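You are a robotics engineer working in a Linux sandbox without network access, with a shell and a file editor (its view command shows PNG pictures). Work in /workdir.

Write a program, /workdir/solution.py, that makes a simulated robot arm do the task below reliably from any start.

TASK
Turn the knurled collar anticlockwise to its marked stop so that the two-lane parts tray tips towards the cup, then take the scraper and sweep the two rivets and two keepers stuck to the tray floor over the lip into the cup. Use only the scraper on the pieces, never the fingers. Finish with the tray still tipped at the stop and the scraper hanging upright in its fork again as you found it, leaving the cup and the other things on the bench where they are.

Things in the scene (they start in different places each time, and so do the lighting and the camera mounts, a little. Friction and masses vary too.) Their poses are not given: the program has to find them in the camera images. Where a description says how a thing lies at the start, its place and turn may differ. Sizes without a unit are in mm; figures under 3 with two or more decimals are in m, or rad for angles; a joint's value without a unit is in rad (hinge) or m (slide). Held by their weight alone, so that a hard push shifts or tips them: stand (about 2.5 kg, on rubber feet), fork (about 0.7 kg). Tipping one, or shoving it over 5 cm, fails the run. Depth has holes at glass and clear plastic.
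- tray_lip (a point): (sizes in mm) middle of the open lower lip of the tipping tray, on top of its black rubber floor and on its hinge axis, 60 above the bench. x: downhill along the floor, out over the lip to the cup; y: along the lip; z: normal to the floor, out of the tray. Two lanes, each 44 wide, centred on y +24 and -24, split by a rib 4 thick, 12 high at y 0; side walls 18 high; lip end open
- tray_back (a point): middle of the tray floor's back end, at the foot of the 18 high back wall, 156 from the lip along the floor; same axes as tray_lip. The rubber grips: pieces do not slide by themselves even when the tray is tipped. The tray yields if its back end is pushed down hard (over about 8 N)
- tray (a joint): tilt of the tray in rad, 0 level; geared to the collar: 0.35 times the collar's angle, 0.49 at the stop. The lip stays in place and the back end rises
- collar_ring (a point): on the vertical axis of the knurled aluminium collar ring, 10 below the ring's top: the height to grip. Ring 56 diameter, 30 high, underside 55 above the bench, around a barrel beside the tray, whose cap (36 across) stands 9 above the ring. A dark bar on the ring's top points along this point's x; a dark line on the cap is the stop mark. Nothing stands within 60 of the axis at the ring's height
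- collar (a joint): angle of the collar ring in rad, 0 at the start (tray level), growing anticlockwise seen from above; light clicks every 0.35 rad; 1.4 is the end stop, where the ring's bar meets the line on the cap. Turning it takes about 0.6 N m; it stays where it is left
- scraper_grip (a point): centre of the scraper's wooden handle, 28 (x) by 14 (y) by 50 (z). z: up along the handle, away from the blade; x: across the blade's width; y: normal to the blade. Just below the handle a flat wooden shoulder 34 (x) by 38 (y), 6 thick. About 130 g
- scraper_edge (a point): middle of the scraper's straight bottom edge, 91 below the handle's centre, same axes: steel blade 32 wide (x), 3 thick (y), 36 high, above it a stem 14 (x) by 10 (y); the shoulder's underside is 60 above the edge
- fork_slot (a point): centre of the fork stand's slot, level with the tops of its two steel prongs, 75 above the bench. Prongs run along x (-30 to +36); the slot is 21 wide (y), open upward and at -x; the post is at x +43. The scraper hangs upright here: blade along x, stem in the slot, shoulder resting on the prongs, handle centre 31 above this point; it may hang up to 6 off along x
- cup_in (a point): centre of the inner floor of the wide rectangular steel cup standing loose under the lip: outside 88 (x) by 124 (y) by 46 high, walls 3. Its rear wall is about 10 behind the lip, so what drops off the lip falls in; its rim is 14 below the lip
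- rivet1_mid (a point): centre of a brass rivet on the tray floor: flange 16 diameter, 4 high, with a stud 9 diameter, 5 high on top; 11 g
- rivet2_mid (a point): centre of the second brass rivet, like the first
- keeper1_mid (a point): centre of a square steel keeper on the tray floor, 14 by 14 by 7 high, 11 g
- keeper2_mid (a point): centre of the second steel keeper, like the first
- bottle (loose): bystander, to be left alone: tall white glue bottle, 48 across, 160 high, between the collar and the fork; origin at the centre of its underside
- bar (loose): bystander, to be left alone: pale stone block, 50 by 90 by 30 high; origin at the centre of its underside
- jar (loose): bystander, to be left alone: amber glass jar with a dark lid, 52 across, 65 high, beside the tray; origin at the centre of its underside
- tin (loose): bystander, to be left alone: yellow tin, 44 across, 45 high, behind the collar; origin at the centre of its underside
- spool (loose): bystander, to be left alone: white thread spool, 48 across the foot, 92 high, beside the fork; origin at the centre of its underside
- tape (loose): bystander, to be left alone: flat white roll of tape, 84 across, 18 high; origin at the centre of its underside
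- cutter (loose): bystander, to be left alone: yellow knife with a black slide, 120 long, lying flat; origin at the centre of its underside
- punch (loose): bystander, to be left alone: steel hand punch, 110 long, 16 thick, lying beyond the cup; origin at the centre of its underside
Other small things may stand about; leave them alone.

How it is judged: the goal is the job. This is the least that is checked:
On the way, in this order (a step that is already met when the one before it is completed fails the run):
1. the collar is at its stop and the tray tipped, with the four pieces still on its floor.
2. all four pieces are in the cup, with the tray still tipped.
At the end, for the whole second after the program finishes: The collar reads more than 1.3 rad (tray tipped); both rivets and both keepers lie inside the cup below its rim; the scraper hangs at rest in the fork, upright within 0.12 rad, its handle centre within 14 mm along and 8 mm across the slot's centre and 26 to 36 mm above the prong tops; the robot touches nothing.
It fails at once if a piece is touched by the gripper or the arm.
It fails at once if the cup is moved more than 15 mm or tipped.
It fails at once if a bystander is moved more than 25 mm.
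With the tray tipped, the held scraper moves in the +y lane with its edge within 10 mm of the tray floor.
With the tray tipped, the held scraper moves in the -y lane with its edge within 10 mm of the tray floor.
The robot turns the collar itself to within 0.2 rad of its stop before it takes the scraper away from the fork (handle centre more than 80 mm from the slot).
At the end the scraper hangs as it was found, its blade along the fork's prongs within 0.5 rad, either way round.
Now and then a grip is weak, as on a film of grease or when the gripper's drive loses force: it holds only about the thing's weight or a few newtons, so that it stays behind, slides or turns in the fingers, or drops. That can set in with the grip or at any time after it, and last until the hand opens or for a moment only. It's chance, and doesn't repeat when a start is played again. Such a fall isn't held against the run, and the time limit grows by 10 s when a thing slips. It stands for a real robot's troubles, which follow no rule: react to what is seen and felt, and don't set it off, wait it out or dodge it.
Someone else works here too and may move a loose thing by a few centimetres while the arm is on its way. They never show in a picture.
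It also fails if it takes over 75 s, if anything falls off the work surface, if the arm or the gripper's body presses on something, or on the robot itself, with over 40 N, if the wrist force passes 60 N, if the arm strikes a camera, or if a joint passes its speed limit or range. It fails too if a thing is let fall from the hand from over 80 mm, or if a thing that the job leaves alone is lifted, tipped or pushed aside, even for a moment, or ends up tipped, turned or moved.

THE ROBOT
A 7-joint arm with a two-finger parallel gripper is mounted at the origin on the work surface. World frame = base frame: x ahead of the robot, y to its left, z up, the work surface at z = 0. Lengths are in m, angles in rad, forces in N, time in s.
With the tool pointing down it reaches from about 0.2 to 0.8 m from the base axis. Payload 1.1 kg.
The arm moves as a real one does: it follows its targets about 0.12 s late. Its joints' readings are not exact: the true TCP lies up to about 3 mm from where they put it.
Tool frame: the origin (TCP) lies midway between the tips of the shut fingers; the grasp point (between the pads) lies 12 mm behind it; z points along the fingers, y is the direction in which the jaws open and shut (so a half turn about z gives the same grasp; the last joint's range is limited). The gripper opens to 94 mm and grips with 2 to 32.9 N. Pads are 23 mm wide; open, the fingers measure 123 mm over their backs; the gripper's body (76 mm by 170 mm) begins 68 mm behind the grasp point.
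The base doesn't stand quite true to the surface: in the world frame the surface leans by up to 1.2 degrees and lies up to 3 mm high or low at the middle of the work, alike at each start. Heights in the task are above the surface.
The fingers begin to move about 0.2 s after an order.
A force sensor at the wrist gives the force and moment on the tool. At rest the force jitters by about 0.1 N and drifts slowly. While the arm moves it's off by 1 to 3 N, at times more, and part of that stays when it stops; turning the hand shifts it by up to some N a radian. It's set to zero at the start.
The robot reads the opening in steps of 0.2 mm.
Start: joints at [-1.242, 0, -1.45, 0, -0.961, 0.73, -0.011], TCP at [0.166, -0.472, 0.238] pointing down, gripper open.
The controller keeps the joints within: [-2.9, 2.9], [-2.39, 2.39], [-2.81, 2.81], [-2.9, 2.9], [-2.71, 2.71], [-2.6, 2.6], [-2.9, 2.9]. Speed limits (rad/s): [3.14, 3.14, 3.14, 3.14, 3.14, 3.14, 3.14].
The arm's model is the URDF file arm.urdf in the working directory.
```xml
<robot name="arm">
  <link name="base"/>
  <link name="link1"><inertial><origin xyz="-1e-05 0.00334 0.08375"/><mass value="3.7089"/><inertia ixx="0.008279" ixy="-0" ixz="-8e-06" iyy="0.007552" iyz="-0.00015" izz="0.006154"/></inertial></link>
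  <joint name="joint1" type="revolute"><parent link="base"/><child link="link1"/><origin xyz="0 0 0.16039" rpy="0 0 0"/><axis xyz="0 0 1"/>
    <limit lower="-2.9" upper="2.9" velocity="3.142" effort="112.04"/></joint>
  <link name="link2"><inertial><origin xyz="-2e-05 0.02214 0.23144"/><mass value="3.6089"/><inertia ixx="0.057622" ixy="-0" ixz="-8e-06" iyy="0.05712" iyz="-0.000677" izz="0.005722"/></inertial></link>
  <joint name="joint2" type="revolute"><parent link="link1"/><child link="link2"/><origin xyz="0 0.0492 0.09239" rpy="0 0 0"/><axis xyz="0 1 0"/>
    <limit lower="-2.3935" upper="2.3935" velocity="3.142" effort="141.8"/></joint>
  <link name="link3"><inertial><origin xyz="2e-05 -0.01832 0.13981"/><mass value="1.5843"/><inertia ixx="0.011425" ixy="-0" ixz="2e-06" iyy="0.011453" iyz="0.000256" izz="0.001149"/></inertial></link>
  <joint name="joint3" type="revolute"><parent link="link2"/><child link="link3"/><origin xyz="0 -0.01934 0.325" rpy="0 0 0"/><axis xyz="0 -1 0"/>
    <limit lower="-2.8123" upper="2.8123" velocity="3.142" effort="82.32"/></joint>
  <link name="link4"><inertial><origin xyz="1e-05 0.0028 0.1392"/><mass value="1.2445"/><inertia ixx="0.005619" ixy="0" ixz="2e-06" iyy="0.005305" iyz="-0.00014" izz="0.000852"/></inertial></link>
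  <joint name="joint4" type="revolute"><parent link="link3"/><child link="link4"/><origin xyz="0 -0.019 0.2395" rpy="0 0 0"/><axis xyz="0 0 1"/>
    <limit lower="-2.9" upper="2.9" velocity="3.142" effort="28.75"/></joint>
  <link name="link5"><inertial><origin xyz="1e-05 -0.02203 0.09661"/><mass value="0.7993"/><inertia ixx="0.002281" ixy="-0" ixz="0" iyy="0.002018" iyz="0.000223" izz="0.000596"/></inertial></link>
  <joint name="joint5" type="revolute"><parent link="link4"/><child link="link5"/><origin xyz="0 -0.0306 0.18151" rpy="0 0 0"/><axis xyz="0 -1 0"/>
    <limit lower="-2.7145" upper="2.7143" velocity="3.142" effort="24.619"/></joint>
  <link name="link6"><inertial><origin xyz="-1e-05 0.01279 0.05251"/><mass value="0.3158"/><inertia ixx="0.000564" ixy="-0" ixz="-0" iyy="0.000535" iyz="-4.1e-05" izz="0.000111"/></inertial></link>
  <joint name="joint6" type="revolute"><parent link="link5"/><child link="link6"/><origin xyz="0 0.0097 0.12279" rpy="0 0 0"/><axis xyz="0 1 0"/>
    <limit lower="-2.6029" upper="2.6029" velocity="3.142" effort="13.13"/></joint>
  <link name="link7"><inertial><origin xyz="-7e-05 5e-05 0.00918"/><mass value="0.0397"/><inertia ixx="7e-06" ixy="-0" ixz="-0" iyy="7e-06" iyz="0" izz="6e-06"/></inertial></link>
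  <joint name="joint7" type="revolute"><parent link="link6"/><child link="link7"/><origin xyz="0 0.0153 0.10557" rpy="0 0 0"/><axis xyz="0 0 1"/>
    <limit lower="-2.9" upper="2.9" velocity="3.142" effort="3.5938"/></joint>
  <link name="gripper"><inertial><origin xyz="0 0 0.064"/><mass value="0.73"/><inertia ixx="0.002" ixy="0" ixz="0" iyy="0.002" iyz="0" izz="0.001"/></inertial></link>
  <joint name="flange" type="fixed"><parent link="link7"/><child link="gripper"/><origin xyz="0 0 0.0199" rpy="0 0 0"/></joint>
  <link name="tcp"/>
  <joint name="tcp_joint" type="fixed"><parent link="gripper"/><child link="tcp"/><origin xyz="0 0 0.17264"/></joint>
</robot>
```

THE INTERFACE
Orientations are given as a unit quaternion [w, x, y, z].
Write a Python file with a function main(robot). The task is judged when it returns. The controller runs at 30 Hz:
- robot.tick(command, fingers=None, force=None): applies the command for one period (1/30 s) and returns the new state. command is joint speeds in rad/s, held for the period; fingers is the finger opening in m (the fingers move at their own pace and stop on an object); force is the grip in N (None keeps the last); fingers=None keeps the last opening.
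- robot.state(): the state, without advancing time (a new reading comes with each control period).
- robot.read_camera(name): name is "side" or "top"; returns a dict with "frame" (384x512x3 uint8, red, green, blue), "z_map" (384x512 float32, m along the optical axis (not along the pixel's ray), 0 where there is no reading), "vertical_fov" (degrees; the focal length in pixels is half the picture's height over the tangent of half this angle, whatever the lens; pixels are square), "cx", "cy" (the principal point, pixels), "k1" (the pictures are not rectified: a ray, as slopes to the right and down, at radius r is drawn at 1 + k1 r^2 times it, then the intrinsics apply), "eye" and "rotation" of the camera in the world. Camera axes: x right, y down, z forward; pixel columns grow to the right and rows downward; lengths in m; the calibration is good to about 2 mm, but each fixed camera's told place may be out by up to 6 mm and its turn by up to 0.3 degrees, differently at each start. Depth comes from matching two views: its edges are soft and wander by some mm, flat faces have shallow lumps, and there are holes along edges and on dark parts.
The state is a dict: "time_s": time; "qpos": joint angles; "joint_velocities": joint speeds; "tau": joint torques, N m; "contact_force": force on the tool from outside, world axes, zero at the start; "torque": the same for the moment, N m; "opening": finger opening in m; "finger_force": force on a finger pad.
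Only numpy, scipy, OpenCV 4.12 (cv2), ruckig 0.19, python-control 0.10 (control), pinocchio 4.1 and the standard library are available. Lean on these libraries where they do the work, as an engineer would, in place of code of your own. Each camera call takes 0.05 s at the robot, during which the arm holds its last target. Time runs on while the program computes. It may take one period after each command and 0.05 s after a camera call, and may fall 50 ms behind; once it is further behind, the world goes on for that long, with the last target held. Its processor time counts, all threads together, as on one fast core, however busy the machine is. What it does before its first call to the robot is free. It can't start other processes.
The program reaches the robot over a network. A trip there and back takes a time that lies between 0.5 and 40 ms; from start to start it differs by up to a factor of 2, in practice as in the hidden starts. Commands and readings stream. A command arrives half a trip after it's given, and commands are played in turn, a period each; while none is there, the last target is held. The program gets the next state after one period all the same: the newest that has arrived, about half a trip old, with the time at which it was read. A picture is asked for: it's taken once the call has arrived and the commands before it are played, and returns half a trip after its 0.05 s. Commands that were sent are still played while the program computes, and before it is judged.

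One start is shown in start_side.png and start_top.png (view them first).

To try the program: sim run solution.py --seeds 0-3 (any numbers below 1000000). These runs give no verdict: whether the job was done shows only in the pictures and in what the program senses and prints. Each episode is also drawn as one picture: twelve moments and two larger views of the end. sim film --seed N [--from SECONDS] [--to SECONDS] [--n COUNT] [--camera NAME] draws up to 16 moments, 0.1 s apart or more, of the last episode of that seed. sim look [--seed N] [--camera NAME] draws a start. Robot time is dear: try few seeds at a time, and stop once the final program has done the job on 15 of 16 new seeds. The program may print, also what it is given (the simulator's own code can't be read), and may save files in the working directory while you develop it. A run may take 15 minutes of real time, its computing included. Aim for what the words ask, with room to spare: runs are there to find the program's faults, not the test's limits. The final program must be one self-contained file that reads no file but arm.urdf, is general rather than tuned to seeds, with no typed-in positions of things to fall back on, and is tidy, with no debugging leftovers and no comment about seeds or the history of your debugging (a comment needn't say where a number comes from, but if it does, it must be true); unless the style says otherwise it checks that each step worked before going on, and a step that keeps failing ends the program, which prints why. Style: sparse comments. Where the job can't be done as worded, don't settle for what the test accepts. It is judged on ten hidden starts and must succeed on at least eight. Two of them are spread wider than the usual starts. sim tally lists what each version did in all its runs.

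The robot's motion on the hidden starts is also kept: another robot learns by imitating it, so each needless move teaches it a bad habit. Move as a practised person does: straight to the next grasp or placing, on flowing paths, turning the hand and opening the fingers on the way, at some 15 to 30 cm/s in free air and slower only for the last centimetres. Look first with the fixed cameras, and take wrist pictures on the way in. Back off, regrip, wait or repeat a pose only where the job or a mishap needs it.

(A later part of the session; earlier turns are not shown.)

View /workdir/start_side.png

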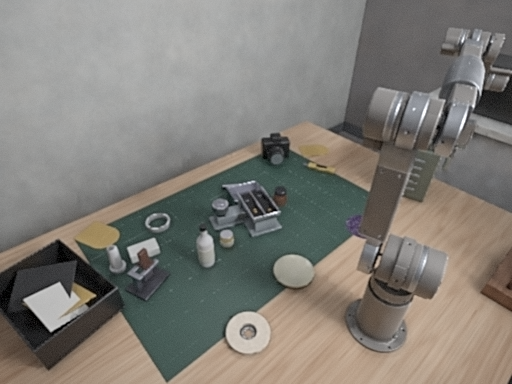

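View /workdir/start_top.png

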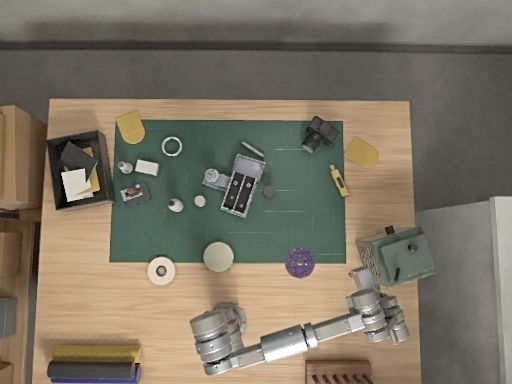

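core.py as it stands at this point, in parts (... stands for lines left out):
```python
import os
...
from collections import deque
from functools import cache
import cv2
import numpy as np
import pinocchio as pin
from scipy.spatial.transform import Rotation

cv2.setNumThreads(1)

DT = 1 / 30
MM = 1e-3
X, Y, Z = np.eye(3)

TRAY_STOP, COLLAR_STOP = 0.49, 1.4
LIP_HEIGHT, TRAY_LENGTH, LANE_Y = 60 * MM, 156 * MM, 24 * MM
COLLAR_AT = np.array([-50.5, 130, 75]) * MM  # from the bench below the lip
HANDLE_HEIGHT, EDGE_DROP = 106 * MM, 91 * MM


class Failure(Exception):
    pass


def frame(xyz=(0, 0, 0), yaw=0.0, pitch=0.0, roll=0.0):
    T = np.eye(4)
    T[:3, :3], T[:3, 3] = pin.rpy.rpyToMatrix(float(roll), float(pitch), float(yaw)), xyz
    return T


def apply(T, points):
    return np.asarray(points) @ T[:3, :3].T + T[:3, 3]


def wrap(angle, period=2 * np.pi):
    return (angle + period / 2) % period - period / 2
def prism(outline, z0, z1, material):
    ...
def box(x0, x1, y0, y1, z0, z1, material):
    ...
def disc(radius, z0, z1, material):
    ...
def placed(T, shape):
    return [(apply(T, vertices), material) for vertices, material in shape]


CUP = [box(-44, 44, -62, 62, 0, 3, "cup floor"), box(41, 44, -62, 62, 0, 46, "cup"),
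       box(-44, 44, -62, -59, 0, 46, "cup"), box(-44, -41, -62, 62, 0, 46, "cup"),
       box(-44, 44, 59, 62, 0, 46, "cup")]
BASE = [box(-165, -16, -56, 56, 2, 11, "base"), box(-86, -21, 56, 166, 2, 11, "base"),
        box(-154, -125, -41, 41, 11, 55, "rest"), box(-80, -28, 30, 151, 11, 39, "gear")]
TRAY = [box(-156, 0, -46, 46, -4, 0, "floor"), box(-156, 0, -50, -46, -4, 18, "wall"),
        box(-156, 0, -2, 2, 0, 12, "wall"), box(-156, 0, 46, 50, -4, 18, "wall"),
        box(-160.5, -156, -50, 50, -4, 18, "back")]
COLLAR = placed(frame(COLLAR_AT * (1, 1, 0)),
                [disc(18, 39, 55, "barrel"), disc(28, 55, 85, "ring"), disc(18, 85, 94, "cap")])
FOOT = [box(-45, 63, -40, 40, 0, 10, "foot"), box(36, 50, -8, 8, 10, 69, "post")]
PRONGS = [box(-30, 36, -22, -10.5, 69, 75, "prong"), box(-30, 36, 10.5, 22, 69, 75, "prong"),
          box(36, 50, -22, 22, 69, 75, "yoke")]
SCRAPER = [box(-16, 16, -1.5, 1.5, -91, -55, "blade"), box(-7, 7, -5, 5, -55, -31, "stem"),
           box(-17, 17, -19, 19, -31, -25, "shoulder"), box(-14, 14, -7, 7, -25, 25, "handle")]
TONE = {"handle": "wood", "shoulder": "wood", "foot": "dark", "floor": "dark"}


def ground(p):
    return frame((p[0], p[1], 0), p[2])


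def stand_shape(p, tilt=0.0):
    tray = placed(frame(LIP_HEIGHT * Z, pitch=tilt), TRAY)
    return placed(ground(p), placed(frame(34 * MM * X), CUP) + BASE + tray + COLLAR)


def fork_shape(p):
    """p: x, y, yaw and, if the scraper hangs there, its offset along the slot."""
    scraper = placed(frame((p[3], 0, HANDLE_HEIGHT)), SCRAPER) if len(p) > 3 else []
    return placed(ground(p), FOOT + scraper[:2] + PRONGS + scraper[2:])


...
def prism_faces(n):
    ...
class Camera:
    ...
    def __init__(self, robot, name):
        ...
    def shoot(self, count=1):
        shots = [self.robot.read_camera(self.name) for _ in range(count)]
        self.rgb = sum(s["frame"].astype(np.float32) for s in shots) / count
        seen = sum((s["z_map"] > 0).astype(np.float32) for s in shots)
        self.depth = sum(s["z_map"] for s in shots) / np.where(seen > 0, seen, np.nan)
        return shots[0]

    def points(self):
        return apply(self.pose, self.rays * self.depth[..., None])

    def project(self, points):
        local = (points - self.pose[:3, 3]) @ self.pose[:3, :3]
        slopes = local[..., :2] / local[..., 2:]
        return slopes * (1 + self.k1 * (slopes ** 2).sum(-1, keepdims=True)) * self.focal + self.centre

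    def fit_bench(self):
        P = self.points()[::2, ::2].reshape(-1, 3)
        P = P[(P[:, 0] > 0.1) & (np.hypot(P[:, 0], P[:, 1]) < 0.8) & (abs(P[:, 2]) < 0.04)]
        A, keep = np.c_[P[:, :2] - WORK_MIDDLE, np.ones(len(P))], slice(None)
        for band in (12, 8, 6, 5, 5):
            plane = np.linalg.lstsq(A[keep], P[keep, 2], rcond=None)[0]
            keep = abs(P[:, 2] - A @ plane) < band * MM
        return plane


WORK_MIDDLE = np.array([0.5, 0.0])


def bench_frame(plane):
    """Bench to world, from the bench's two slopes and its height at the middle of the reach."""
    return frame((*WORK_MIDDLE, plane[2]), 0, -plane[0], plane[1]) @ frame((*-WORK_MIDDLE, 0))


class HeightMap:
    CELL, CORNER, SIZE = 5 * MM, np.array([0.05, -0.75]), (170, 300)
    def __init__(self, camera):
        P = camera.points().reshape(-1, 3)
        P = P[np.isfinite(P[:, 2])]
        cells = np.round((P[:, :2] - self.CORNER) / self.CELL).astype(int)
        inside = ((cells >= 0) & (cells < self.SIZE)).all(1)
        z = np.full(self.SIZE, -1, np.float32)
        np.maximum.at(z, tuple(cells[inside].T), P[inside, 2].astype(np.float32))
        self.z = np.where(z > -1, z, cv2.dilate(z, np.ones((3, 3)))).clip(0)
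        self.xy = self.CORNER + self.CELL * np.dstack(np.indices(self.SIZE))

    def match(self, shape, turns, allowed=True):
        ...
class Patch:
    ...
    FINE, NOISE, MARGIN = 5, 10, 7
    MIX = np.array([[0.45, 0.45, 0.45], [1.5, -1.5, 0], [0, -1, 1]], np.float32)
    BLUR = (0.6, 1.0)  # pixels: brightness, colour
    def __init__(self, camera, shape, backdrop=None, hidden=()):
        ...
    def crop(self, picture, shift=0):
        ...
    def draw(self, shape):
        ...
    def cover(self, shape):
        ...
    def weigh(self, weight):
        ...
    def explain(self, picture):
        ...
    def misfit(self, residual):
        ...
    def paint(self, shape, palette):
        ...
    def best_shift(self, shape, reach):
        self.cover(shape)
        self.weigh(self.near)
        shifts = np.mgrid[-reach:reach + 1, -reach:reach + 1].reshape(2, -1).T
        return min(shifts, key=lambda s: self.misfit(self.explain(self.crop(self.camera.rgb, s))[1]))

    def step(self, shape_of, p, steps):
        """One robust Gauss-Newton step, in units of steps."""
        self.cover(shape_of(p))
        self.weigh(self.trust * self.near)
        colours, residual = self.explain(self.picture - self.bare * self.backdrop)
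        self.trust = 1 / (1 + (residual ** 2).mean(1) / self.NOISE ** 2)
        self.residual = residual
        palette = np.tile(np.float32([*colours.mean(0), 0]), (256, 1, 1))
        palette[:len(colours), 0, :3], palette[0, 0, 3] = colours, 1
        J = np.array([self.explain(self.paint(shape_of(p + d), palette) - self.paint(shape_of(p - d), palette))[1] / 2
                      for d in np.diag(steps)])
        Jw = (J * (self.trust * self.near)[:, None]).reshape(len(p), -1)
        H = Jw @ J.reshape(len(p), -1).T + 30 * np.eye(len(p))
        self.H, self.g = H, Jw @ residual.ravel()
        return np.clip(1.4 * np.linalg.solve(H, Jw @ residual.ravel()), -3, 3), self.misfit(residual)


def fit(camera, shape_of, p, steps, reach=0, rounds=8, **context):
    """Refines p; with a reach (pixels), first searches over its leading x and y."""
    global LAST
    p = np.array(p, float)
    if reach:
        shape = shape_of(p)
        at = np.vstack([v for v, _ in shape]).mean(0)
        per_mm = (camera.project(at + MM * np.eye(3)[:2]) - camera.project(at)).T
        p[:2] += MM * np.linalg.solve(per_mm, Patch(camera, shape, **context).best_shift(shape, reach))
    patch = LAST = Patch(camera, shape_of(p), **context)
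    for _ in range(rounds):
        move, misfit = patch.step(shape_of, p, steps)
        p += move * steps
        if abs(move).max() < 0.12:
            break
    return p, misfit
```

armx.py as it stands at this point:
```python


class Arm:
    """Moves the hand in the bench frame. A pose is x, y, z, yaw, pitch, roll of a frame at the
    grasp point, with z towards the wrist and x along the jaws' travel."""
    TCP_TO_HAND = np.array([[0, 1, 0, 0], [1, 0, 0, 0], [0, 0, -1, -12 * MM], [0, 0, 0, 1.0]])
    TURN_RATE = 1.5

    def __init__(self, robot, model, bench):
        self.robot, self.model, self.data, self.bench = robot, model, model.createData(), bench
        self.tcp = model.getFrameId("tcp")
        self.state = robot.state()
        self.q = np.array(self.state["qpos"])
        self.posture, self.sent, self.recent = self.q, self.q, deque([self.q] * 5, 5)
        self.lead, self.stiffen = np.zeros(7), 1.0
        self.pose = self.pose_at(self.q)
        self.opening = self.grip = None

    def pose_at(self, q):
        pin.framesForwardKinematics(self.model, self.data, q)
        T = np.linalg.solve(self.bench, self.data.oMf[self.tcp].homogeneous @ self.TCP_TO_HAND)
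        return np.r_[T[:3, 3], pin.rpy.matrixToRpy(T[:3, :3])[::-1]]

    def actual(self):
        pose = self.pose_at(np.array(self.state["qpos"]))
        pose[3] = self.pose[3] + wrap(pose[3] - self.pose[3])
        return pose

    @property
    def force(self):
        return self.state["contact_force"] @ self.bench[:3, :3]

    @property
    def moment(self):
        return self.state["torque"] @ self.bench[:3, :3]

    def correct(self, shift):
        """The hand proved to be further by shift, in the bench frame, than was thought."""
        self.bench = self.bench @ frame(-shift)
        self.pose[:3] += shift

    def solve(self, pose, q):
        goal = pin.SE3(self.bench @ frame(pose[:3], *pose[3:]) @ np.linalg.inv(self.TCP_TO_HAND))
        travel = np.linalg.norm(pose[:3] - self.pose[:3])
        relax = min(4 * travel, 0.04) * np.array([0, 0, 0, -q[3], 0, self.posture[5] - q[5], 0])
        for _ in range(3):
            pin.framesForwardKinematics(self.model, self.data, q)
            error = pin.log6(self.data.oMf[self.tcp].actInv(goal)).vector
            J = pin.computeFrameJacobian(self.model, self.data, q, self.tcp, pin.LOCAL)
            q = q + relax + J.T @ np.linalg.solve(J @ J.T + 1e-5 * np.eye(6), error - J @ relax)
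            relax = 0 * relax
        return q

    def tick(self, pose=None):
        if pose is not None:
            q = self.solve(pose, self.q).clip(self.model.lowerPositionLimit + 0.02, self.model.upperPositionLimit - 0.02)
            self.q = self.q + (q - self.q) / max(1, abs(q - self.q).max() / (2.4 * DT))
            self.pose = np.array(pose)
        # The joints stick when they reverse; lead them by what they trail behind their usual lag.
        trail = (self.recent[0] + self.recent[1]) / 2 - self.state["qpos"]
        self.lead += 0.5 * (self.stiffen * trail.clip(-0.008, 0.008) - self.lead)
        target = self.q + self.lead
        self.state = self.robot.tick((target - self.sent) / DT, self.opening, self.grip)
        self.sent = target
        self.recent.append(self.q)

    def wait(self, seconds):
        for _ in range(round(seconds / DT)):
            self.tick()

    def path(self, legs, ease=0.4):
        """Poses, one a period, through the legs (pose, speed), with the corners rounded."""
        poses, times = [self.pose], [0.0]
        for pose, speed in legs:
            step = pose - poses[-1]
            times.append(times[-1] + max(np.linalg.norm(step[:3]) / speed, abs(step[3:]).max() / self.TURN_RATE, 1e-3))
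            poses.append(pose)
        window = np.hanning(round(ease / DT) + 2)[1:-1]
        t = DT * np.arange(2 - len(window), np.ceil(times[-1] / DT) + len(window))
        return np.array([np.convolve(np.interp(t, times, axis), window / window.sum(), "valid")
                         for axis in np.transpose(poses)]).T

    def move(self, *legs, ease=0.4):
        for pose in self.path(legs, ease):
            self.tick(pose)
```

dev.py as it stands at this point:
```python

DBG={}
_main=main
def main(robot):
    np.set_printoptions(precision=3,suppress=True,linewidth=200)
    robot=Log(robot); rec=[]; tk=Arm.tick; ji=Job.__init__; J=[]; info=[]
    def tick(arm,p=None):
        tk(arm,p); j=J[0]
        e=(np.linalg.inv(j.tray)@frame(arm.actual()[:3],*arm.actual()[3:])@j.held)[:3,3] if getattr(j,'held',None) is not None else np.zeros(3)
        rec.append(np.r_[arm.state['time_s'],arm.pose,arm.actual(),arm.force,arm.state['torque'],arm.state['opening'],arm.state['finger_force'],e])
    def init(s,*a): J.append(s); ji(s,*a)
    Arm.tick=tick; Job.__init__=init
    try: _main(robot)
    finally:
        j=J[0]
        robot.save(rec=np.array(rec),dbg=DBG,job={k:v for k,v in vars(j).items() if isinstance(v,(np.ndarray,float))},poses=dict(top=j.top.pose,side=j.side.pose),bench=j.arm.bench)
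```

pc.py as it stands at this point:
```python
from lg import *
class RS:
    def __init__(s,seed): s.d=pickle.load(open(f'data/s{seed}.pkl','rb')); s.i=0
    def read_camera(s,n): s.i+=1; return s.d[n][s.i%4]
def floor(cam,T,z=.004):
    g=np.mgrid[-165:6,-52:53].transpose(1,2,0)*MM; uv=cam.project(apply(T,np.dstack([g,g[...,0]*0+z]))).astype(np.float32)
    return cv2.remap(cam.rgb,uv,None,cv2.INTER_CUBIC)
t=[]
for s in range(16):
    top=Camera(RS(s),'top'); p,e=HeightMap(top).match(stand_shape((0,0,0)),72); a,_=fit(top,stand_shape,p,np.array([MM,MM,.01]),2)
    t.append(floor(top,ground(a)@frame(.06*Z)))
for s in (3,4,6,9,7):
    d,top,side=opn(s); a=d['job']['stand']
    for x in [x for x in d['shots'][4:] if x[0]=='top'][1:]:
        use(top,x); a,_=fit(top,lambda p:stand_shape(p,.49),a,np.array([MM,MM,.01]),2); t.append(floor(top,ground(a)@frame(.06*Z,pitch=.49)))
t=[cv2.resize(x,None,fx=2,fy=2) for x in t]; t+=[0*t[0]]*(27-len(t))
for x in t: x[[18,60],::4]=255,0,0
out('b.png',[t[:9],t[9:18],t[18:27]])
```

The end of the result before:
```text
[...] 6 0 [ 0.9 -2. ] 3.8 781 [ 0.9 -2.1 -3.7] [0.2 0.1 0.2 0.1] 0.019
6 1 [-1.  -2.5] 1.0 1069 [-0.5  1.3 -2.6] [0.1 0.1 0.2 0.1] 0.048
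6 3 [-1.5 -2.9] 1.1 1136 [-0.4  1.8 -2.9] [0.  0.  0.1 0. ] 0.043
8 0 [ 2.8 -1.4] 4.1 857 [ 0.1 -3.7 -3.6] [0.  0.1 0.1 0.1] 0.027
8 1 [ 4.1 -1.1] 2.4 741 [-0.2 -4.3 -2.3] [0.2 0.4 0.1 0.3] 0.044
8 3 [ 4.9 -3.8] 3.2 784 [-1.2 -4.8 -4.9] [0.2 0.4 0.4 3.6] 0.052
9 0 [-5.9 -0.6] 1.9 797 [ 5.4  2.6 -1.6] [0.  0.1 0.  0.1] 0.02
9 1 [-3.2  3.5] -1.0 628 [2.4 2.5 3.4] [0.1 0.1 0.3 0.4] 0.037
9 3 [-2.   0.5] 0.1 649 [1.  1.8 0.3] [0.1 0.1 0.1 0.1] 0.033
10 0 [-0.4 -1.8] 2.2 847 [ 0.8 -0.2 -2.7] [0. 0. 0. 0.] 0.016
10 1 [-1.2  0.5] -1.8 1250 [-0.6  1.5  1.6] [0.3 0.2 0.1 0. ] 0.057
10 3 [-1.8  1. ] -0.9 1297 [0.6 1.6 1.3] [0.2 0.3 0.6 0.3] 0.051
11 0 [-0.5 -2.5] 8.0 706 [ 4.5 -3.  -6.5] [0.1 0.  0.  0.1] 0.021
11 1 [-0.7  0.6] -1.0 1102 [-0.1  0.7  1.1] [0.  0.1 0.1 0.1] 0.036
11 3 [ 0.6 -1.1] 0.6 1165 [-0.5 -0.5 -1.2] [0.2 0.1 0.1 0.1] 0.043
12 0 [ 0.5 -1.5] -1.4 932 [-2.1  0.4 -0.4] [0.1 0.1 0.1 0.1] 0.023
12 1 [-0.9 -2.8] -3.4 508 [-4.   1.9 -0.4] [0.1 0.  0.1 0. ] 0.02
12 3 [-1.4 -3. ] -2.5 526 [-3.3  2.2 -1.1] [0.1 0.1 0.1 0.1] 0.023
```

```bash
cd /workdir; python - <<'E'
s=open('core.py').read()
s=s.replace('''class Failure(Exception):
    pass
''','''class Failure(Exception):
    """A step keeps failing."""


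class Lost(Exception):
    """The fingers have closed on nothing."""
''')
s=s.replace('''SCRAPER = [box(-16, 16, -1.5, 1.5, -91, -55, "blade"), box(-7, 7, -5, 5, -55, -31, "stem"),
           box(-17, 17, -19, 19, -31, -25, "shoulder"), box(-14, 14, -7, 7, -25, 25, "handle")]
''','''# The scraper's frame here has x normal to the blade, as the hand's has when holding it.
SCRAPER = [box(-1.5, 1.5, -16, 16, -91, -55, "blade"), box(-5, 5, -7, 7, -55, -31, "stem"),
           box(-19, 19, -17, 17, -31, -25, "shoulder"), box(-7, 7, -14, 14, -25, 25, "handle")]
LID = 158 * MM
HAND_BODY = [box(-83.5, 83.5, -21.2, 21.2, 85, LID / MM, "body"), disc(20.4, LID / MM, 200, "wrist")]
''')
s=s.replace('''frame((p[3], 0, HANDLE_HEIGHT)), SCRAPER)''','''frame((p[3], 0, HANDLE_HEIGHT), np.pi / 2), SCRAPER)''')
s=s.replace('''@cache
''','''def hand_fittings(opening):
    back = opening / MM / 2 + 15
    return [box(-back, back, -12, 12, -12, 68, "fingers"), box(-85, 85, -12, 12, 68, 76, "rail"),
            box(-15, 15, -55, -24, 62, 105, "housing"), disc(23, 195, 260, "arm")]


@cache
''')
s=s.replace('''        shifts = np.mgrid[-reach:reach + 1, -reach:reach + 1].reshape(2, -1).T
''','''        span = slice(-reach, reach + 1, 1 if reach < 10 else 2)
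        shifts = np.mgrid[span, span].reshape(2, -1).T
''')
s=s.replace("        self.residual = residual\n","").replace("        self.H, self.g = H, Jw @ residual.ravel()\n","").replace("    global LAST\n","").replace("patch = LAST =","patch =")
s=s.replace('''    def points(self):
        return apply(self.pose, self.rays * self.depth[..., None])
''','''    def points(self, around=None, pixels=50):
        window = np.s_[:]
        if around is not None:
            col, row = np.maximum(self.project(around).astype(int) - pixels, 0)
            window = np.s_[row:row + 2 * pixels, col:col + 2 * pixels]
        P = (self.rays[window] * self.depth[window][..., None]).reshape(-1, 3)
        return apply(self.pose, P[np.isfinite(P[:, 2])])

    def colours(self, points):
        return cv2.remap(self.rgb, self.project(points).astype(np.float32), None, cv2.INTER_LINEAR)
''')
s=s.replace("self.points()[::2, ::2].reshape(-1, 3)","self.points()[::3]").replace('''camera.points().reshape(-1, 3)
        P = P[np.isfinite(P[:, 2])]
''','''camera.points()
''')
s=s.replace('''WORK_MIDDLE = np.array([0.5, 0.0])


''','').replace("X, Y, Z = np.eye(3)\n","X, Y, Z = np.eye(3)\nWORK_MIDDLE = np.array([0.5, 0.0])\n")
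s+='''

def refit(camera, shape_of, p, steps, usual, **context):
    """Fits from p, and searches widely if the misfit is well above the usual one."""
    found = fit(camera, shape_of, p, steps, rounds=4, **context)
    if found[1] > 1.25 * usual + 0.1:
        found = min(found, fit(camera, shape_of, p, steps, reach=24, rounds=12, **context), key=lambda f: f[1])
    print("refit", (found[0] - p) * 1e3, found[1], usual)
    return found[0]
'''
open('core.py','w').write(s)
s=open('armx.py').read()
s=s.replace("self.lead, self.stiffen = np.zeros(7), 1.0","self.lead, self.compliant = np.zeros(7), False")
s=s.replace("(self.stiffen * trail.clip(-0.008, 0.008) - self.lead)","((0 if self.compliant else 0.5) * trail.clip(-0.01, 0.01) - self.lead)")
s=s.replace("    TURN_RATE = 1.5\n","")
a=s.index("    def path(")
s=s[:a]+'''    def move(self, *legs, ease=0.4):
        for pose in flowing(self.pose, legs, ease):
            self.tick(pose)

    def hand(self):
        return frame_at(self.actual())
'''
s='''

def flowing(start, legs, ease=0.4):
    """Points, one a period, through the legs (goal, speed), with the corners rounded."""
    points, times = [np.asarray(start)], [0.0]
    for goal, speed in legs:
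        step = goal - points[-1]
        times.append(times[-1] + max(np.linalg.norm(step[:3]) / speed, abs(step[3:]).max(initial=0) / TURN_RATE, 1e-3))
        points.append(np.asarray(goal))
    window = np.hanning(round(ease / DT) + 2)[1:-1]
    t = DT * np.arange(2 - len(window), np.ceil(times[-1] / DT) + len(window))
    return np.array([np.convolve(np.interp(t, times, axis), window / window.sum(), "valid")
                     for axis in np.transpose(points)]).T
'''+s
s=s.replace("frame(pose[:3], *pose[3:])","frame_at(pose)")
open('armx.py','w').write(s)
s=open('core.py').read()
s=s.replace('''def apply(T''','''def frame_at(pose):
    return frame(pose[:3], *pose[3:])


def pose_of(T, near_yaw):
    roll, pitch, yaw = pin.rpy.matrixToRpy(T[:3, :3])
    return np.r_[T[:3, 3], near_yaw + wrap(yaw - near_yaw), pitch, roll]


def apply(T''')
s=s.replace("HANDLE_HEIGHT, EDGE_DROP = 106 * MM, 91 * MM\n","HANDLE_HEIGHT, EDGE_DROP = 106 * MM, 91 * MM\nTRAVEL_SPEED, TURN_RATE = 0.29, 1.5\nFULL_GRIP, WEAK_GRIP = 32, 7\n")
open('core.py','w').write(s)
E
cat > job.py <<'E'


def upright(xyz, yaw):
    return np.r_[xyz, yaw, 0, 0]


def raised(pose, height):
    return pose + np.r_[0, 0, height, 0, 0, 0]


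def wrist_reaches(xy, yaw):
    return abs(np.arctan2(xy[1], xy[0]) + np.pi / 2 - yaw) < 2.65


def jaw_yaw(xy, yaw, near):
    """Of the half turns of yaw that the last joint reaches at xy, the one nearest to near."""
    options = yaw + np.pi * np.arange(-3, 4)
    options = options[wrist_reaches(xy, options)]
    return options[abs(options - near).argmin()]


def beyond(value, band):
    return value - np.clip(value, -band, band)


class Scene:
    """What the fixed cameras show. Places are as the side camera has them."""
    STAND_STEPS, FORK_STEPS = np.array([MM, MM, 0.01]), np.array([MM, MM, 0.025, MM])

    def __init__(self, robot):
        self.top, self.side = Camera(robot, "top"), Camera(robot, "side")
        self.first_top, self.first_side = self.top.rgb, self.side.rgb
        heights = HeightMap(self.top)
        self.find_stand(heights)
        self.find_fork(heights)
        self.note_obstacles(heights)
        self.rearmost = {lane: self.rearmost_piece(lane, 0, 20) for lane in LANES}
        print("rear", self.rearmost)

    def find_stand(self, heights):
        rough, error = heights.match(stand_shape((0, 0, 0)), 72)
        if error > 0.018:
            raise Failure("the tray stand is not to be seen")
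        self.top_stand, _ = fit(self.top, stand_shape, rough, self.STAND_STEPS, reach=2)
        self.stand, self.stand_misfit = fit(self.side, stand_shape, self.top_stand, self.STAND_STEPS, reach=6)
        self.top_to_side = apply(ground(self.stand), COLLAR_AT) - apply(ground(self.top_stand), COLLAR_AT)
        self.top.pose[:3, 3] += self.top_to_side
        self.top_stand[:2] += self.top_to_side[:2]
        self.yaw_bias = (self.stand[2] - self.top_stand[2]) / 2

    def find_fork(self, heights):
        middle = apply(ground(self.stand), (-0.05, 0.04, 0))[:2]
        rough, error = heights.match(fork_shape((0, 0, 0, 0)), 36, np.linalg.norm(heights.xy - middle, axis=-1) > 0.15)
        if error > 0.022:
            raise Failure("the scraper is not to be seen in its fork")
        rough[:2] += self.top_to_side[:2]
        from_top, _ = fit(self.top, fork_shape, [*rough, 0], self.FORK_STEPS, reach=3)
        self.fork, self.fork_misfit = fit(self.side, fork_shape, from_top, self.FORK_STEPS, reach=4)

    def note_obstacles(self, heights):
        arm = cv2.dilate(np.uint8(heights.z > 0.24), np.ones((9, 9))) > 0
        P = np.dstack([heights.xy + self.top_to_side[:2], heights.z + 15 * MM])[(heights.z > 0.02) & ~arm]
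        at_fork = np.linalg.norm(P[:, :2] - self.fork[:2], axis=1) < 0.04
        P[at_fork, 2] = 0.075
        walls = np.mgrid[-160:1:10, -50:51:10, 18:19].reshape(3, -1).T * MM
        self.obstacles = np.vstack([P, apply(tray_frame(self.stand), walls)])

    def tallest(self, xy, radius):
        return self.obstacles[np.linalg.norm(self.obstacles[:, :2] - xy[:2], axis=1) < radius, 2].max(initial=0)

    def rearmost_piece(self, lane, tilt, contrast):
        """Where along the lane the first thing brighter than the rubber begins, if any."""
        grid = np.dstack(np.mgrid[-146 + round(16 * tilt):-6, -13:14, 4:5][:, :, :, 0]) * MM + lane * Y
        shade = self.top.colours(apply(tray_frame(self.top_stand, tilt), grid)).max(-1)
        excess = (cv2.GaussianBlur(shade, (0, 0), 2) - np.median(shade)).max(1)
        print("excess", lane, excess.max())
        return grid[(excess > contrast).argmax(), 0, 0] if excess.max() > contrast else None

    def look_at_tray(self):
        """Takes a top picture, follows the stand in it and returns the tray's tilt."""
        self.top.shoot()
        P = apply(np.linalg.inv(tray_frame(self.top_stand, 0)), self.top.points(self.top_stand * (1, 1, 0), 60))
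        P = P[(abs(abs(P[:, 1]) - LANE_Y) < 0.012) & (abs(P[:, 0] + 0.09) < 0.03) & (P[:, 2] < 0.1)]
        if len(P) < 30:
            raise Failure("the tray is hidden from the top camera")
        tilt = np.median(np.arctan2(P[:, 2], -P[:, 0]))
        self.top_stand, _ = fit(self.top, lambda p: stand_shape(p, min(tilt, TRAY_STOP)), self.top_stand, self.STAND_STEPS, rounds=4)
        print("tilt", tilt, (self.top_stand - self.stand) * 1e3)
        return tilt

    def hand_error(self, hand, opening):
        """Takes a side picture and returns how far the hand is in it from where the joints put it."""
        self.side.shoot()
        hand, error = hand(), np.zeros(3)
        points = self.side.points(apply(hand, LID * Z))
        for _ in range(2):
            P = apply(np.linalg.inv(hand), points - error)
            lid = P[(abs(abs(P[:, 0]) - 0.052) < 0.02) & (abs(P[:, 1]) < 0.011) & (abs(P[:, 2] - LID) < 0.02), 2]
            if len(lid) > 10:
                error[2] += np.median(lid) - LID
            error[:2], _ = fit(self.side, lambda p: placed(frame((*p, error[2])) @ hand, HAND_BODY), error[:2],
                               np.array([1.5, 1.5]) * MM, backdrop=self.first_side,
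                               hidden=placed(frame(error) @ hand, hand_fittings(opening)))
        print("hand", error * 1e3, len(lid))
        return error

    def scraper_in_hand(self, hand, held, backdrop):
        """The scraper's frame in the hand's: held, unless the side picture shows that it has slipped."""
        def slipped(p):
            return frame((0, p[0], p[1]), roll=p[2]) @ held

        def shape_of(p):
            return placed(hand @ slipped(p), SCRAPER[:3])

        def edge_moved(p):
            return np.linalg.norm(apply(slipped(p), -EDGE_DROP * Z) - apply(held, -EDGE_DROP * Z))

        steps = np.array([MM, MM, 0.015])
        context = dict(backdrop=backdrop, hidden=placed(hand, HAND_BODY + hand_fittings(0.014)[:2]))
        p, misfit = fit(self.side, shape_of, (0, 0, 0), steps, rounds=5, **context)
        print("in hand", p * 1e3, edge_moved(p) * 1e3, misfit)
        if edge_moved(p) < 5 * MM and misfit < 0.75:
            return held
        starts = [p] + [(0, drop, roll) for drop in (-0.012, -0.028) for roll in (-0.3, 0, 0.3)]
        p, misfit = min((fit(self.side, shape_of, s, steps, **context) for s in starts), key=lambda f: f[1])
        print("in hand again", p * 1e3, edge_moved(p) * 1e3, misfit)
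        return slipped(p) if edge_moved(p) > 7 * MM else held


class Job:
    def __init__(self, robot, model):
        self.scene = scene = Scene(robot)
        self.arm = Arm(robot, model, bench_frame((scene.top.plane + scene.side.plane) / 2))
        self.arm.correct(scene.top_to_side / 2)
        self.tray_yaw = jaw_yaw(scene.stand, scene.stand[2], self.arm.pose[3] + 2 * COLLAR_STOP)
        self.lanes, self.held = list(LANES), None
        self.fork_error, self.lane_shift = np.zeros(3), 0.0
        self.turned, self.tilt = 0.0, None

    def run(self):
        self.tip_tray()
        for _ in range(7):
            try:
                if self.held is None and self.lanes:
                    self.take_scraper()
                if self.held is not None:
                    self.sweep()
                    self.bring_back()
            except Lost:
                self.held = None
                print("The scraper has slipped out of the fingers.")
                self.retrieve()
            if self.held is None and self.turned < COLLAR_STOP:
                self.tip_tray()
            if self.held is None and not self.lanes:
                return
        raise Failure("the tray could not be cleared and the scraper hung up")

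    # Getting about

    def route(self, goal, lift, speed=TRAVEL_SPEED):
        """Legs that lift the hand, then arch over what stands between it and the goal."""
        start = raised(self.arm.pose, lift)
        below = 0.05 if self.held is None else 0.125
        share = np.linspace(0, 1, 21)
        poses = start + share[:, None] * (goal - start)
        needed = np.maximum(poses[:, 2], [self.scene.tallest(p, 0.075) + below for p in poses])
        poses[:, 2], corners = needed, [0]
        while corners[-1] < 20:
            k = corners[-1]
            corners.append(k + 1 + np.argmax((needed[k + 1:] - needed[k]) / (share[k + 1:] - share[k]) + 1e-6 * share[k + 1:]))
        return [(poses[0], 0.85 * speed)] + [(poses[k], speed) for k in corners[1:]] + [(goal, 0.7 * speed)]

    def carry(self, pose=None):
        self.arm.tick(pose)
        if self.arm.state["opening"] < 8 * MM:
            raise Lost
        return self.arm.state["finger_force"] > WEAK_GRIP

    def close(self, grip):
        arm = self.arm
        arm.opening, arm.grip = 0.0, grip
        for _ in range(30):
            before = arm.state["opening"]
            arm.tick()
            if arm.state["finger_force"] > 1 and before - arm.state["opening"] < 0.5 * MM:
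                break
        return arm.state["opening"]

    # The collar

    def collar_yaw(self, collar):
        """The grip from which the turn leads on to the scraper without the hand meeting a tall thing."""
        arm, scene = self.arm, self.scene
        tall = scene.obstacles[scene.obstacles[:, 2] > collar[2] + 0.065] - collar
        tall = tall[np.hypot(*tall[:, :2].T) < 0.1]
        flowing_yaw = (arm.pose[3] + self.fork_yaw() - COLLAR_STOP) / 2 if self.turned == 0 else arm.pose[3] - self.turned
        options = flowing_yaw + np.linspace(-1.6, 1.6, 17)
        options = options[wrist_reaches(collar, options) & wrist_reaches(collar, options + COLLAR_STOP)]
        bearings = np.arctan2(tall[:, 1], tall[:, 0])
        in_the_way = (abs(wrap(bearings - options[:, None] - COLLAR_STOP / 2, np.pi)) < COLLAR_STOP / 2 + 0.4).sum(1)
        return options[(in_the_way + abs(options - flowing_yaw)).argmin()]

    def tip_tray(self):
        arm, scene = self.arm, self.scene
        collar = apply(ground(scene.stand), COLLAR_AT)
        yaw = self.collar_yaw(collar)
        arm.opening = 0.082
        arm.move(*self.route(upright(collar + 0.06 * Z, yaw + self.turned), 0), ease=0.55)
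        arm.correct(scene.hand_error(arm.hand, arm.opening))
        if self.turned == 0:
            seen = refit(scene.side, stand_shape, scene.stand, scene.STAND_STEPS, scene.stand_misfit,
                         hidden=placed(arm.hand(), HAND_BODY + hand_fittings(arm.opening)))
            if np.linalg.norm(seen[:2] - scene.stand[:2]) > 5 * MM:
                scene.top_stand, scene.stand = scene.top_stand + seen - scene.stand, seen
                collar = apply(ground(seen), COLLAR_AT)
        grasp = upright(collar, yaw + self.turned)
        arm.move((raised(grasp, 0.035), 0.14), (raised(grasp, 0.012), 0.14), (grasp, 0.08), ease=0.3)
        track = []
        for attempt in range(4):
            if attempt:
                print("The collar slipped in the fingers; gripping again.")
                arm.move((upright(arm.pose[:3], yaw + min(self.turned, COLLAR_STOP - 0.2)), 0.1))
            if self.turn_collar(track):
                break
        else:
            raise Failure("the collar's stop was not reached")
        # Between shut jaws the collar's axis is known across them; over the turn that fixes it.
        track = np.array(track)
        jaws = np.c_[np.cos(track[:, 3]), np.sin(track[:, 3])]
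        across = (jaws * (track[:, :2] - collar[:2])).sum(1)
        if self.tilt is None:
            self.collar = collar + np.r_[np.linalg.solve(jaws.T @ jaws + 0.3 * np.eye(2), jaws.T @ across), 0]
            print("miss", (self.collar - collar) * 1e3)
        self.turned, self.tilt = COLLAR_STOP, None

    def turn_collar(self, track):
        """Grips, turns until the stop is felt or the ring slips, and lets go."""
        arm = self.arm
        arm.compliant = True
        free_force, free_moment = arm.force[2], arm.moment
        if abs(self.close(10) - 0.056) > 0.012:
            raise Failure("the collar is not between the fingers")
        arm.grip = FULL_GRIP

        def yield_and_turn(rate, press):
            # Side loads make the stand's feet judder, which shakes the pieces loose:
            # yield to them, and steady the stand by leaning on it.
            moment = arm.moment - free_moment
            side = np.array([-moment[1], moment[0]]) / 0.19
            pose, now = arm.pose.copy(), arm.actual()
            pose[:2] += DT * 1.5 * MM * beyond(side, 1.0)
            pose[2] += DT * 0.7 * MM * beyond(arm.force[2] - free_force - press, 1.0)
            pose[:3] = now[:3] + (pose[:3] - now[:3]).clip(-5 * MM, 5 * MM)
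            pose[3] += rate * DT
            arm.tick(pose)
            return arm.actual()[3] - now[3], free_moment[2] - arm.moment[2]

        rate, slack, running, at_stop = 0.0, 0, [0.55], False
        while not at_stop and slack < 9 and self.turned < COLLAR_STOP + 0.2:
            left = COLLAR_STOP - self.turned - (arm.pose[3] - arm.actual()[3])
            rate = min(rate + 3 * DT, 0.9, max(0.12, 4 * left))
            step, torque = yield_and_turn(rate, 14)
            driving = torque > 0.12 and arm.state["finger_force"] > WEAK_GRIP
            slack = 0 if driving else slack + (1 if rate > 0.1 else 0)
            self.turned += step * driving
            if driving and arm.state["opening"] < 0.0565:
                track.append(arm.actual())
            at_stop = torque > (np.median(running) + 0.35 if self.turned > 1.25 else 1.4)
            if driving and self.turned < 1.25:
                running.append(torque)
        print("turned", self.turned, np.median(running), at_stop)
        arm.opening = 0.082
        arm.pose[3] = arm.actual()[3]
        while arm.state["opening"] < 0.057:
            yield_and_turn(0, 0)
        arm.compliant = False
        arm.wait(DT)
        return at_stop

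    # The fork

    def fork_yaw(self):
        return jaw_yaw(self.scene.fork, self.scene.fork[2] + np.pi / 2, self.tray_yaw)

    def hanging(self):
        """The scraper's frame when it hangs in the fork, as the joints measure it."""
        place = apply(ground(self.scene.fork), (self.scene.fork[3], 0, HANDLE_HEIGHT))
        return frame(place - self.fork_error, self.fork_yaw())

    def take_scraper(self):
        arm, scene = self.arm, self.scene

        def grasp():
            return raised(pose_of(self.hanging(), self.fork_yaw()), -4 * MM)

        hover = raised(grasp(), 0.08)
        if np.linalg.norm(hover[:3] - arm.pose[:3]) > 0.02:
            start = arm.pose[2]
            for pose in flowing(arm.pose, self.route(hover, max(0, 0.14 - start)), 0.55):
                if pose[2] > 0.125:
                    arm.opening = 0.045
                arm.tick(pose)
        self.fork_error = scene.hand_error(arm.hand, arm.opening)
        hand = placed(frame(self.fork_error) @ arm.hand(), HAND_BODY + hand_fittings(arm.opening))
        seen = refit(scene.side, fork_shape, scene.fork, scene.FORK_STEPS, scene.fork_misfit, hidden=hand)
        if np.linalg.norm((seen - scene.fork)[[0, 1, 3]]) > 3 * MM:
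            scene.fork = seen
        arm.move((raised(grasp(), 0.055), 0.17), (raised(grasp(), 0.015), 0.17), (grasp(), 0.08), ease=0.3)
        if self.tilt is None:
            self.tilt = scene.look_at_tray()
            if self.tilt < TRAY_STOP - 0.06:
                print("The tray is not fully tipped.")
                self.turned = max(self.tilt / TRAY_STOP * COLLAR_STOP, 0.01)
                return arm.move((raised(grasp(), 0.08), 0.2))
        if abs(self.close(FULL_GRIP) - 0.014) > 4 * MM:
            print("The scraper's handle is not between the fingers.")
            arm.opening = 0.045
            arm.wait(0.35)
            return arm.move((raised(grasp(), 0.08), 0.2))
        offset = apply(np.linalg.inv(arm.hand()), self.hanging()[:3, 3])
        self.held, self.slipped = frame(offset * (0, 1, 1)), False

    def holding_at(self, scraper):
        return pose_of(scraper @ np.linalg.inv(self.held), self.arm.pose[3])

    def bring_back(self):
        """Carries the scraper to its fork and hangs it up, unless a lane needs sweeping again."""
        arm, scene = self.arm, self.scene
        hover = raised(self.holding_at(self.hanging()), 0.1)
        firm = all([self.carry(pose) for pose in flowing(arm.pose, self.route(hover, 0.045), 0.55)])
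        tilt = scene.look_at_tray()
        self.lanes = [lane for lane in LANES if scene.rearmost_piece(lane, TRAY_STOP, 9) is not None]
        if tilt < self.tilt - 0.015:
            print("The tray has sunk.")
            self.turned = COLLAR_STOP * (1 - (self.tilt - tilt) / TRAY_STOP)
        if self.lanes:
            print("Pieces are left on the tray.")
        if self.lanes and firm and not self.slipped and self.turned >= COLLAR_STOP:
            return
        scene.side.shoot()
        self.check_grip(self.fork_error, self.empty_fork_view)
        hand = frame(self.fork_error) @ arm.hand()
        seen = refit(scene.side, fork_shape, scene.fork[:3], scene.FORK_STEPS[:3], scene.fork_misfit,
                     hidden=placed(hand, HAND_BODY + hand_fittings(0.014) + placed(self.held, SCRAPER)))
        if np.linalg.norm(seen[:2] - scene.fork[:2]) > 4 * MM:
            scene.fork[:3] = seen
        self.hang(self.slipped or not firm)

    def check_grip(self, hand_error, backdrop):
        held = self.scene.scraper_in_hand(frame(hand_error) @ self.arm.hand(), self.held, backdrop)
        if held is not self.held:
            print("The scraper has moved in the fingers.")
            self.held, self.slipped = held, True

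    def hang(self, unsure):
        """Lowers the scraper into the slot until its shoulder meets the prongs, and lets go."""
        arm = self.arm
        home = self.holding_at(self.hanging())
        doubt = 0.01 if unsure else 0.003
        above = max(arm.pose[2] - home[2] - 0.008, 0)
        legs = [(raised(home, above), 0.12), (raised(home, min(doubt + 0.012, above)), 0.12),
                (raised(home, min(doubt, above)), 0.05), (raised(home, -doubt - 0.003), 0.014)]
        arm.grip = 12
        self.lower(flowing(arm.pose, legs, 0.3), Z, 3.0)
        high = arm.actual()[2] - home[2]
        print("hang", high * 1e3)
        arm.opening = 0.045
        arm.tick(np.r_[arm.pose[:2], arm.actual()[2], arm.pose[3:]])
        arm.wait(0.3)
        self.held = None
        arm.move((arm.pose + np.r_[0.08 * arm.hand()[:3, 2], 0, 0, 0], 0.2))

    def lower(self, poses, normal, limit):
        """Follows the poses until something pushes back along normal; returns whether it did."""
        recent = deque([self.arm.force @ normal] * 12, 12)
        for pose in poses:
            self.carry(pose)
            push = self.arm.force @ normal
            if push - np.median(recent) > limit:
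                return True
            recent.append(push)
        return False

    def retrieve(self):
        raise Failure("lost")

    # The tray

    def tray(self):
        """The tipped tray's frame as the joints measure it: placed by the felt collar, turned as seen."""
        yaw = self.scene.top_stand[2] + self.scene.yaw_bias
        return tray_frame((*(self.collar - apply(frame(yaw=yaw), COLLAR_AT))[:2], yaw))

    def blade_at(self, x, y, height):
        """The hand's pose for a place of the edge on the tray; the blade straightens towards the lip."""
        lean = np.interp(x, (-0.15, 0), (0.45, 0.2))
        flip = np.pi * round((self.tray_yaw - self.scene.stand[2]) / np.pi)
        edge = self.tray() @ frame((x, y + self.lane_shift, height), pitch=lean - TRAY_STOP)
        return self.holding_at(edge @ frame(EDGE_DROP * Z, flip))

    def edge(self):
        return apply(np.linalg.inv(self.tray()) @ self.arm.hand() @ self.held, -EDGE_DROP * Z)

    def sweep(self):
        arm, scene = self.arm, self.scene
        gaps = {lane: (scene.rearmost[lane] or -0.14) + TRAY_LENGTH for lane in self.lanes}
        starts = {lane: np.clip(gaps[lane] / 2, 0.006, 0.014) - TRAY_LENGTH for lane in sorted(gaps, key=lambda k: -starts_key(gaps[k]))}
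        self.floor = None
        for lane, x in starts.items():
            if self.floor is None:
                in_slot = np.linalg.norm(arm.pose[:3] - self.hanging()[:3, 3]) < 0.03
                legs = [(raised(arm.pose, 0.015), 0.1)] if in_slot else []
                for pose in flowing(arm.pose, legs + self.route(self.blade_at(x, lane, 0.06), 0.085 * in_slot), 0.55):
                    if not self.carry(pose) and in_slot and pose[2] < HANDLE_HEIGHT + 0.05:
                        print("The grip is weak; setting the scraper back.")
                        raise Failure("weak")
                scene.side.shoot()
                self.empty_fork_view = scene.side.rgb
                self.check_grip(np.zeros(3), scene.first_side)
                legs = []
            else:
                place = self.edge() * (1, 1, 0) - self.lane_shift * Y
                legs = [(self.blade_at(*place[:2], 0.038), 0.16), (self.blade_at(x + 0.006, lane, 0.038), 0.25)]
            x = self.enter_lane(legs, x, lane)
            self.push(x, lane)

    def enter_lane(self, legs, x, lane):
        """Sets the edge down behind the pieces; the first time it feels for the floor."""
        arm, normal = self.arm, self.tray()[:3, 2]
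        for _ in range(5):
            known = self.floor is not None
            floor = self.floor if known else 0.0
            if known:
                legs += [(self.blade_at(x, lane, floor + 0.024), 0.1), (self.blade_at(x, lane, floor + 2 * MM), 0.04)]
            else:
                legs += [(self.blade_at(x, lane, 0.026), 0.12), (self.blade_at(x, lane, 0.006), 0.04),
                         (self.blade_at(x, lane, -0.014), 0.014)]
            path = flowing(arm.pose, legs, 0.3)
            near = len(path) - (24 if known else 66)
            for pose in path[:max(near, 0)]:
                self.carry(pose)
            touched = self.lower(path[max(near, 0):], normal, 2.2)
            height = self.edge()[2]
            print("touch", touched, self.edge() * 1e3)
            if touched:
                arm.tick(self.blade_at(x, lane, height + MM))
            if height - floor < (0.003 if known else 0.007) or not touched:
                self.floor = floor if known else height
                return x
            print(f"The blade met something {(height - floor) / MM:.0f} mm above the floor.")
            legs = [(self.blade_at(x, lane, height + 0.008), 0.06)]
            if height - floor > 0.015:
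                x, self.lane_shift = x + 1.5 * MM, self.lane_shift - 4 * MM * np.sign(lane)
            elif height - floor > 0.0095:
                self.lane_shift += 4 * MM * np.sign(lane)
            else:
                x -= 3 * MM
        raise Failure("the blade does not get down into the lane")

    def push(self, x, lane):
        """Sweeps to the lip just above the floor, giving way to the floor and the walls."""
        arm, axes = self.arm, self.tray()[:3, :3]
        free_force, free_moment, lift = None, None, 0.0
        start = (x, lane, max(self.edge()[2], self.floor + MM))
        for k, (x, _, height) in enumerate(flowing(start, [(np.array([x + 0.004, lane, self.floor + 1.8 * MM]), 0.04),
                                                           (np.array([0.005, lane, self.floor + 1.8 * MM]), 0.085)], 0.25)):
            self.carry(self.blade_at(x, lane, height + lift))
            if k == 8:
                free_force, free_moment = arm.force, arm.moment
            if k > 8:
                side = (arm.moment - free_moment) @ axes[:, 0] / 0.27
                self.lane_shift += DT * 4 * MM * beyond(side, 0.8)
                lift = max(0, lift + DT * 4 * MM * (max((arm.force - free_force) @ axes[:, 2], 2) - 3))
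        print("shift", self.lane_shift * 1e3, lift * 1e3)


def starts_key(gap):
    return min(gap, 0.02)


def main(robot):
    model = pin.buildModelFromUrdf("arm.urdf")
    try:
        Job(robot, model).run()
        print("Done: the tray is tipped and clear, and the scraper hangs in its fork.")
    except Failure as reason:
        print(f"Giving up: {reason}.")
E
python - <<'E'
s=open('/workdir/core.py').read()
s=s.replace('''def stand_shape(p, tilt=0.0):
    tray = placed(frame(LIP_HEIGHT * Z, pitch=tilt), TRAY)
''','''def tray_frame(stand, tilt=TRAY_STOP):
    return ground(stand) @ frame(LIP_HEIGHT * Z, pitch=tilt)


def stand_shape(p, tilt=0.0):
    tray = placed(tray_frame((0, 0, 0), tilt), TRAY)
''').replace("COLLAR_AT =","LANES = (LANE_Y, -LANE_Y)\nCOLLAR_AT =")
open('/workdir/core.py','w').write(s)
s=open('/workdir/dev.py').read()
s=s.replace("e=(np.linalg.inv(j.tray)@frame(arm.actual()[:3],*arm.actual()[3:])@j.held)[:3,3] if","e=j.edge() if")
s=s.replace("in vars(j).items()","in {**vars(j),**vars(j.scene)}.items()").replace("j.top.pose","j.scene.top.pose").replace("j.side.pose","j.scene.side.pose").replace("and not k.startswith('first')","").replace("if isinstance(v,(np.ndarray,float))","if isinstance(v,(np.ndarray,float)) and np.size(v)<100")
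open('/workdir/dev.py','w').write(s)
E
cat > fake.py <<'E'
# kinematic dry run on saved pictures: catches exceptions and wild paths before robot time is spent
import sys,pickle,numpy as np,importlib
S=importlib.import_module(sys.argv[1])
class R:
    def __init__(s,seed): s.d=pickle.load(open(f'data/s{seed}.pkl','rb')); s.i=0; s.q=np.array(s.d['state']['qpos']); s.op=.094; s.L=[]
    def read_camera(s,n): s.i+=1; return s.d[n][s.i%4]
    def state(s): return dict(qpos=s.q,opening=s.op,finger_force=32,contact_force=np.zeros(3),torque=np.zeros(3),time_s=0)
    def tick(s,v,f,g):
        s.q=s.q+v/30; s.L.append(np.r_[s.q,abs(v).max()]); s.op=max(f,.014); return s.state()
import io,contextlib
np.set_printoptions(precision=2,suppress=True,linewidth=200)
S.Scene.hand_error=lambda *a:np.zeros(3); S.Scene.look_at_tray=lambda s:.49; S.Scene.scraper_in_hand=lambda s,h,held,b:held
def tc(j,track):
    for i in range(40): p=j.arm.pose.copy(); p[3]+=1.4/40; j.arm.tick(p); track.append(p)
    return True
S.Job.turn_collar=tc
for seed in range(16):
    r=R(seed)
    with contextlib.redirect_stdout(io.StringIO()):
        j=S.Job(r,S.pin.buildModelFromUrdf('arm.urdf')); j.scene.rearmost_piece=lambda *a:None; j.run()
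    L=np.array(r.L); print(seed,len(L)/30,L.min(0)[:7],L.max(0),np.array([v or 0 for v in j.scene.rearmost.values()])*1e3,round(j.scene.tallest(j.scene.fork,.3),3))
E
cat core.py armx.py job.py > sol0.py; python fake.py sol0
```

```text
0 26.066666666666666 [-1.24 -0.09 -1.58 -0.06 -1.31  0.58 -1.73] [ 0.49  0.77 -0.61  0.05 -0.69  1.09  0.2   1.05] [-102.  -94.] 0.173
1 23.166666666666668 [-1.24 -0.33 -1.94 -0.24 -1.07  0.49 -2.19] [ 0.34  0.41 -1.12  0.01 -0.7   1.05  0.2   1.05] [ -96. -104.] 0.173
2 25.466666666666665 [-1.24 -0.19 -1.67  0.   -1.26  0.6  -1.58] [ 0.58  0.7  -0.73  0.12 -0.67  1.07  0.7   1.05] [-107. -104.] 0.174
3 25.7 [-1.24 -0.29 -1.95 -0.16 -1.26  0.34 -1.96] [ 0.63  0.65 -0.78  0.01 -0.75  1.15  0.35  1.05] [-116.  -90.] 0.17
4 24.966666666666665 [-1.24 -0.19 -1.67  0.   -1.23  0.41 -1.47] [ 0.56  0.72 -0.74  0.12 -0.69  1.16  0.74  1.05] [-127.  -37.] 0.175
5 25.566666666666666 [-1.24 -0.16 -1.73 -0.03 -1.34  0.33 -1.66] [ 0.71  0.79 -0.59  0.11 -0.7   1.25  0.78  1.05] [ -99. -105.] 0.17
6 26.5 [-1.24 -0.11 -1.59 -0.15 -1.38  0.36 -1.93] [ 0.7   0.83 -0.5   0.06 -0.73  1.22  0.36  1.05] [ -99. -142.] 0.177
7 25.933333333333334 [-1.24 -0.18 -1.66 -0.06 -1.24  0.46 -1.74] [ 0.77  0.6  -0.83  0.07 -0.72  1.14  0.44  1.05] [-127. -110.] 0.176
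8 25.866666666666667 [-1.24 -0.21 -1.69 -0.19 -1.22  0.32 -2.04] [ 0.61  0.74 -0.62  0.04 -0.71  1.13  0.55  1.05] [-128. -112.] 0.168
9 25.833333333333332 [-1.24 -0.21 -1.89 -0.28 -1.17  0.5  -2.29] [ 0.59  0.5  -1.    0.07 -0.69  0.98  0.39  1.05] [-112. -128.] 0.17
10 25.066666666666666 [-1.24 -0.2  -1.68  0.   -1.25  0.41 -1.55] [ 0.62  0.65 -0.81  0.07 -0.71  1.14  0.48  1.05] [-121. -101.] 0.173
11 27.433333333333334 [-1.24 -0.08 -1.56 -0.   -1.48  0.37 -1.59] [ 0.85  0.96 -0.31  0.13 -0.71  1.33  0.58  1.05] [ -90. -105.] 0.119
12 24.433333333333334 [-1.24 -0.25 -1.71  0.   -1.28  0.5  -1.34] [ 0.6   0.87 -0.48  0.17 -0.68  1.24  0.94  1.05] [-124.  -87.] 0.172
13 25.3 [-1.24 -0.17 -1.86 -0.05 -1.35  0.33 -1.71] [ 0.66  0.79 -0.56  0.09 -0.71  1.29  0.67  1.05] [-101. -113.] 0.172
14 24.866666666666667 [-1.24 -0.22 -1.88 -0.23 -1.22  0.4  -2.15] [ 0.7   0.63 -0.81  0.07 -0.76  1.15  0.68  1.25] [-125. -123.] 0.17
15 25.866666666666667 [-1.24 -0.15 -1.8  -0.01 -1.26  0.4  -1.62] [ 0.84  0.61 -0.85  0.04 -0.73  1.18  0.27  1.05] [-107. -100.] 0.165
```

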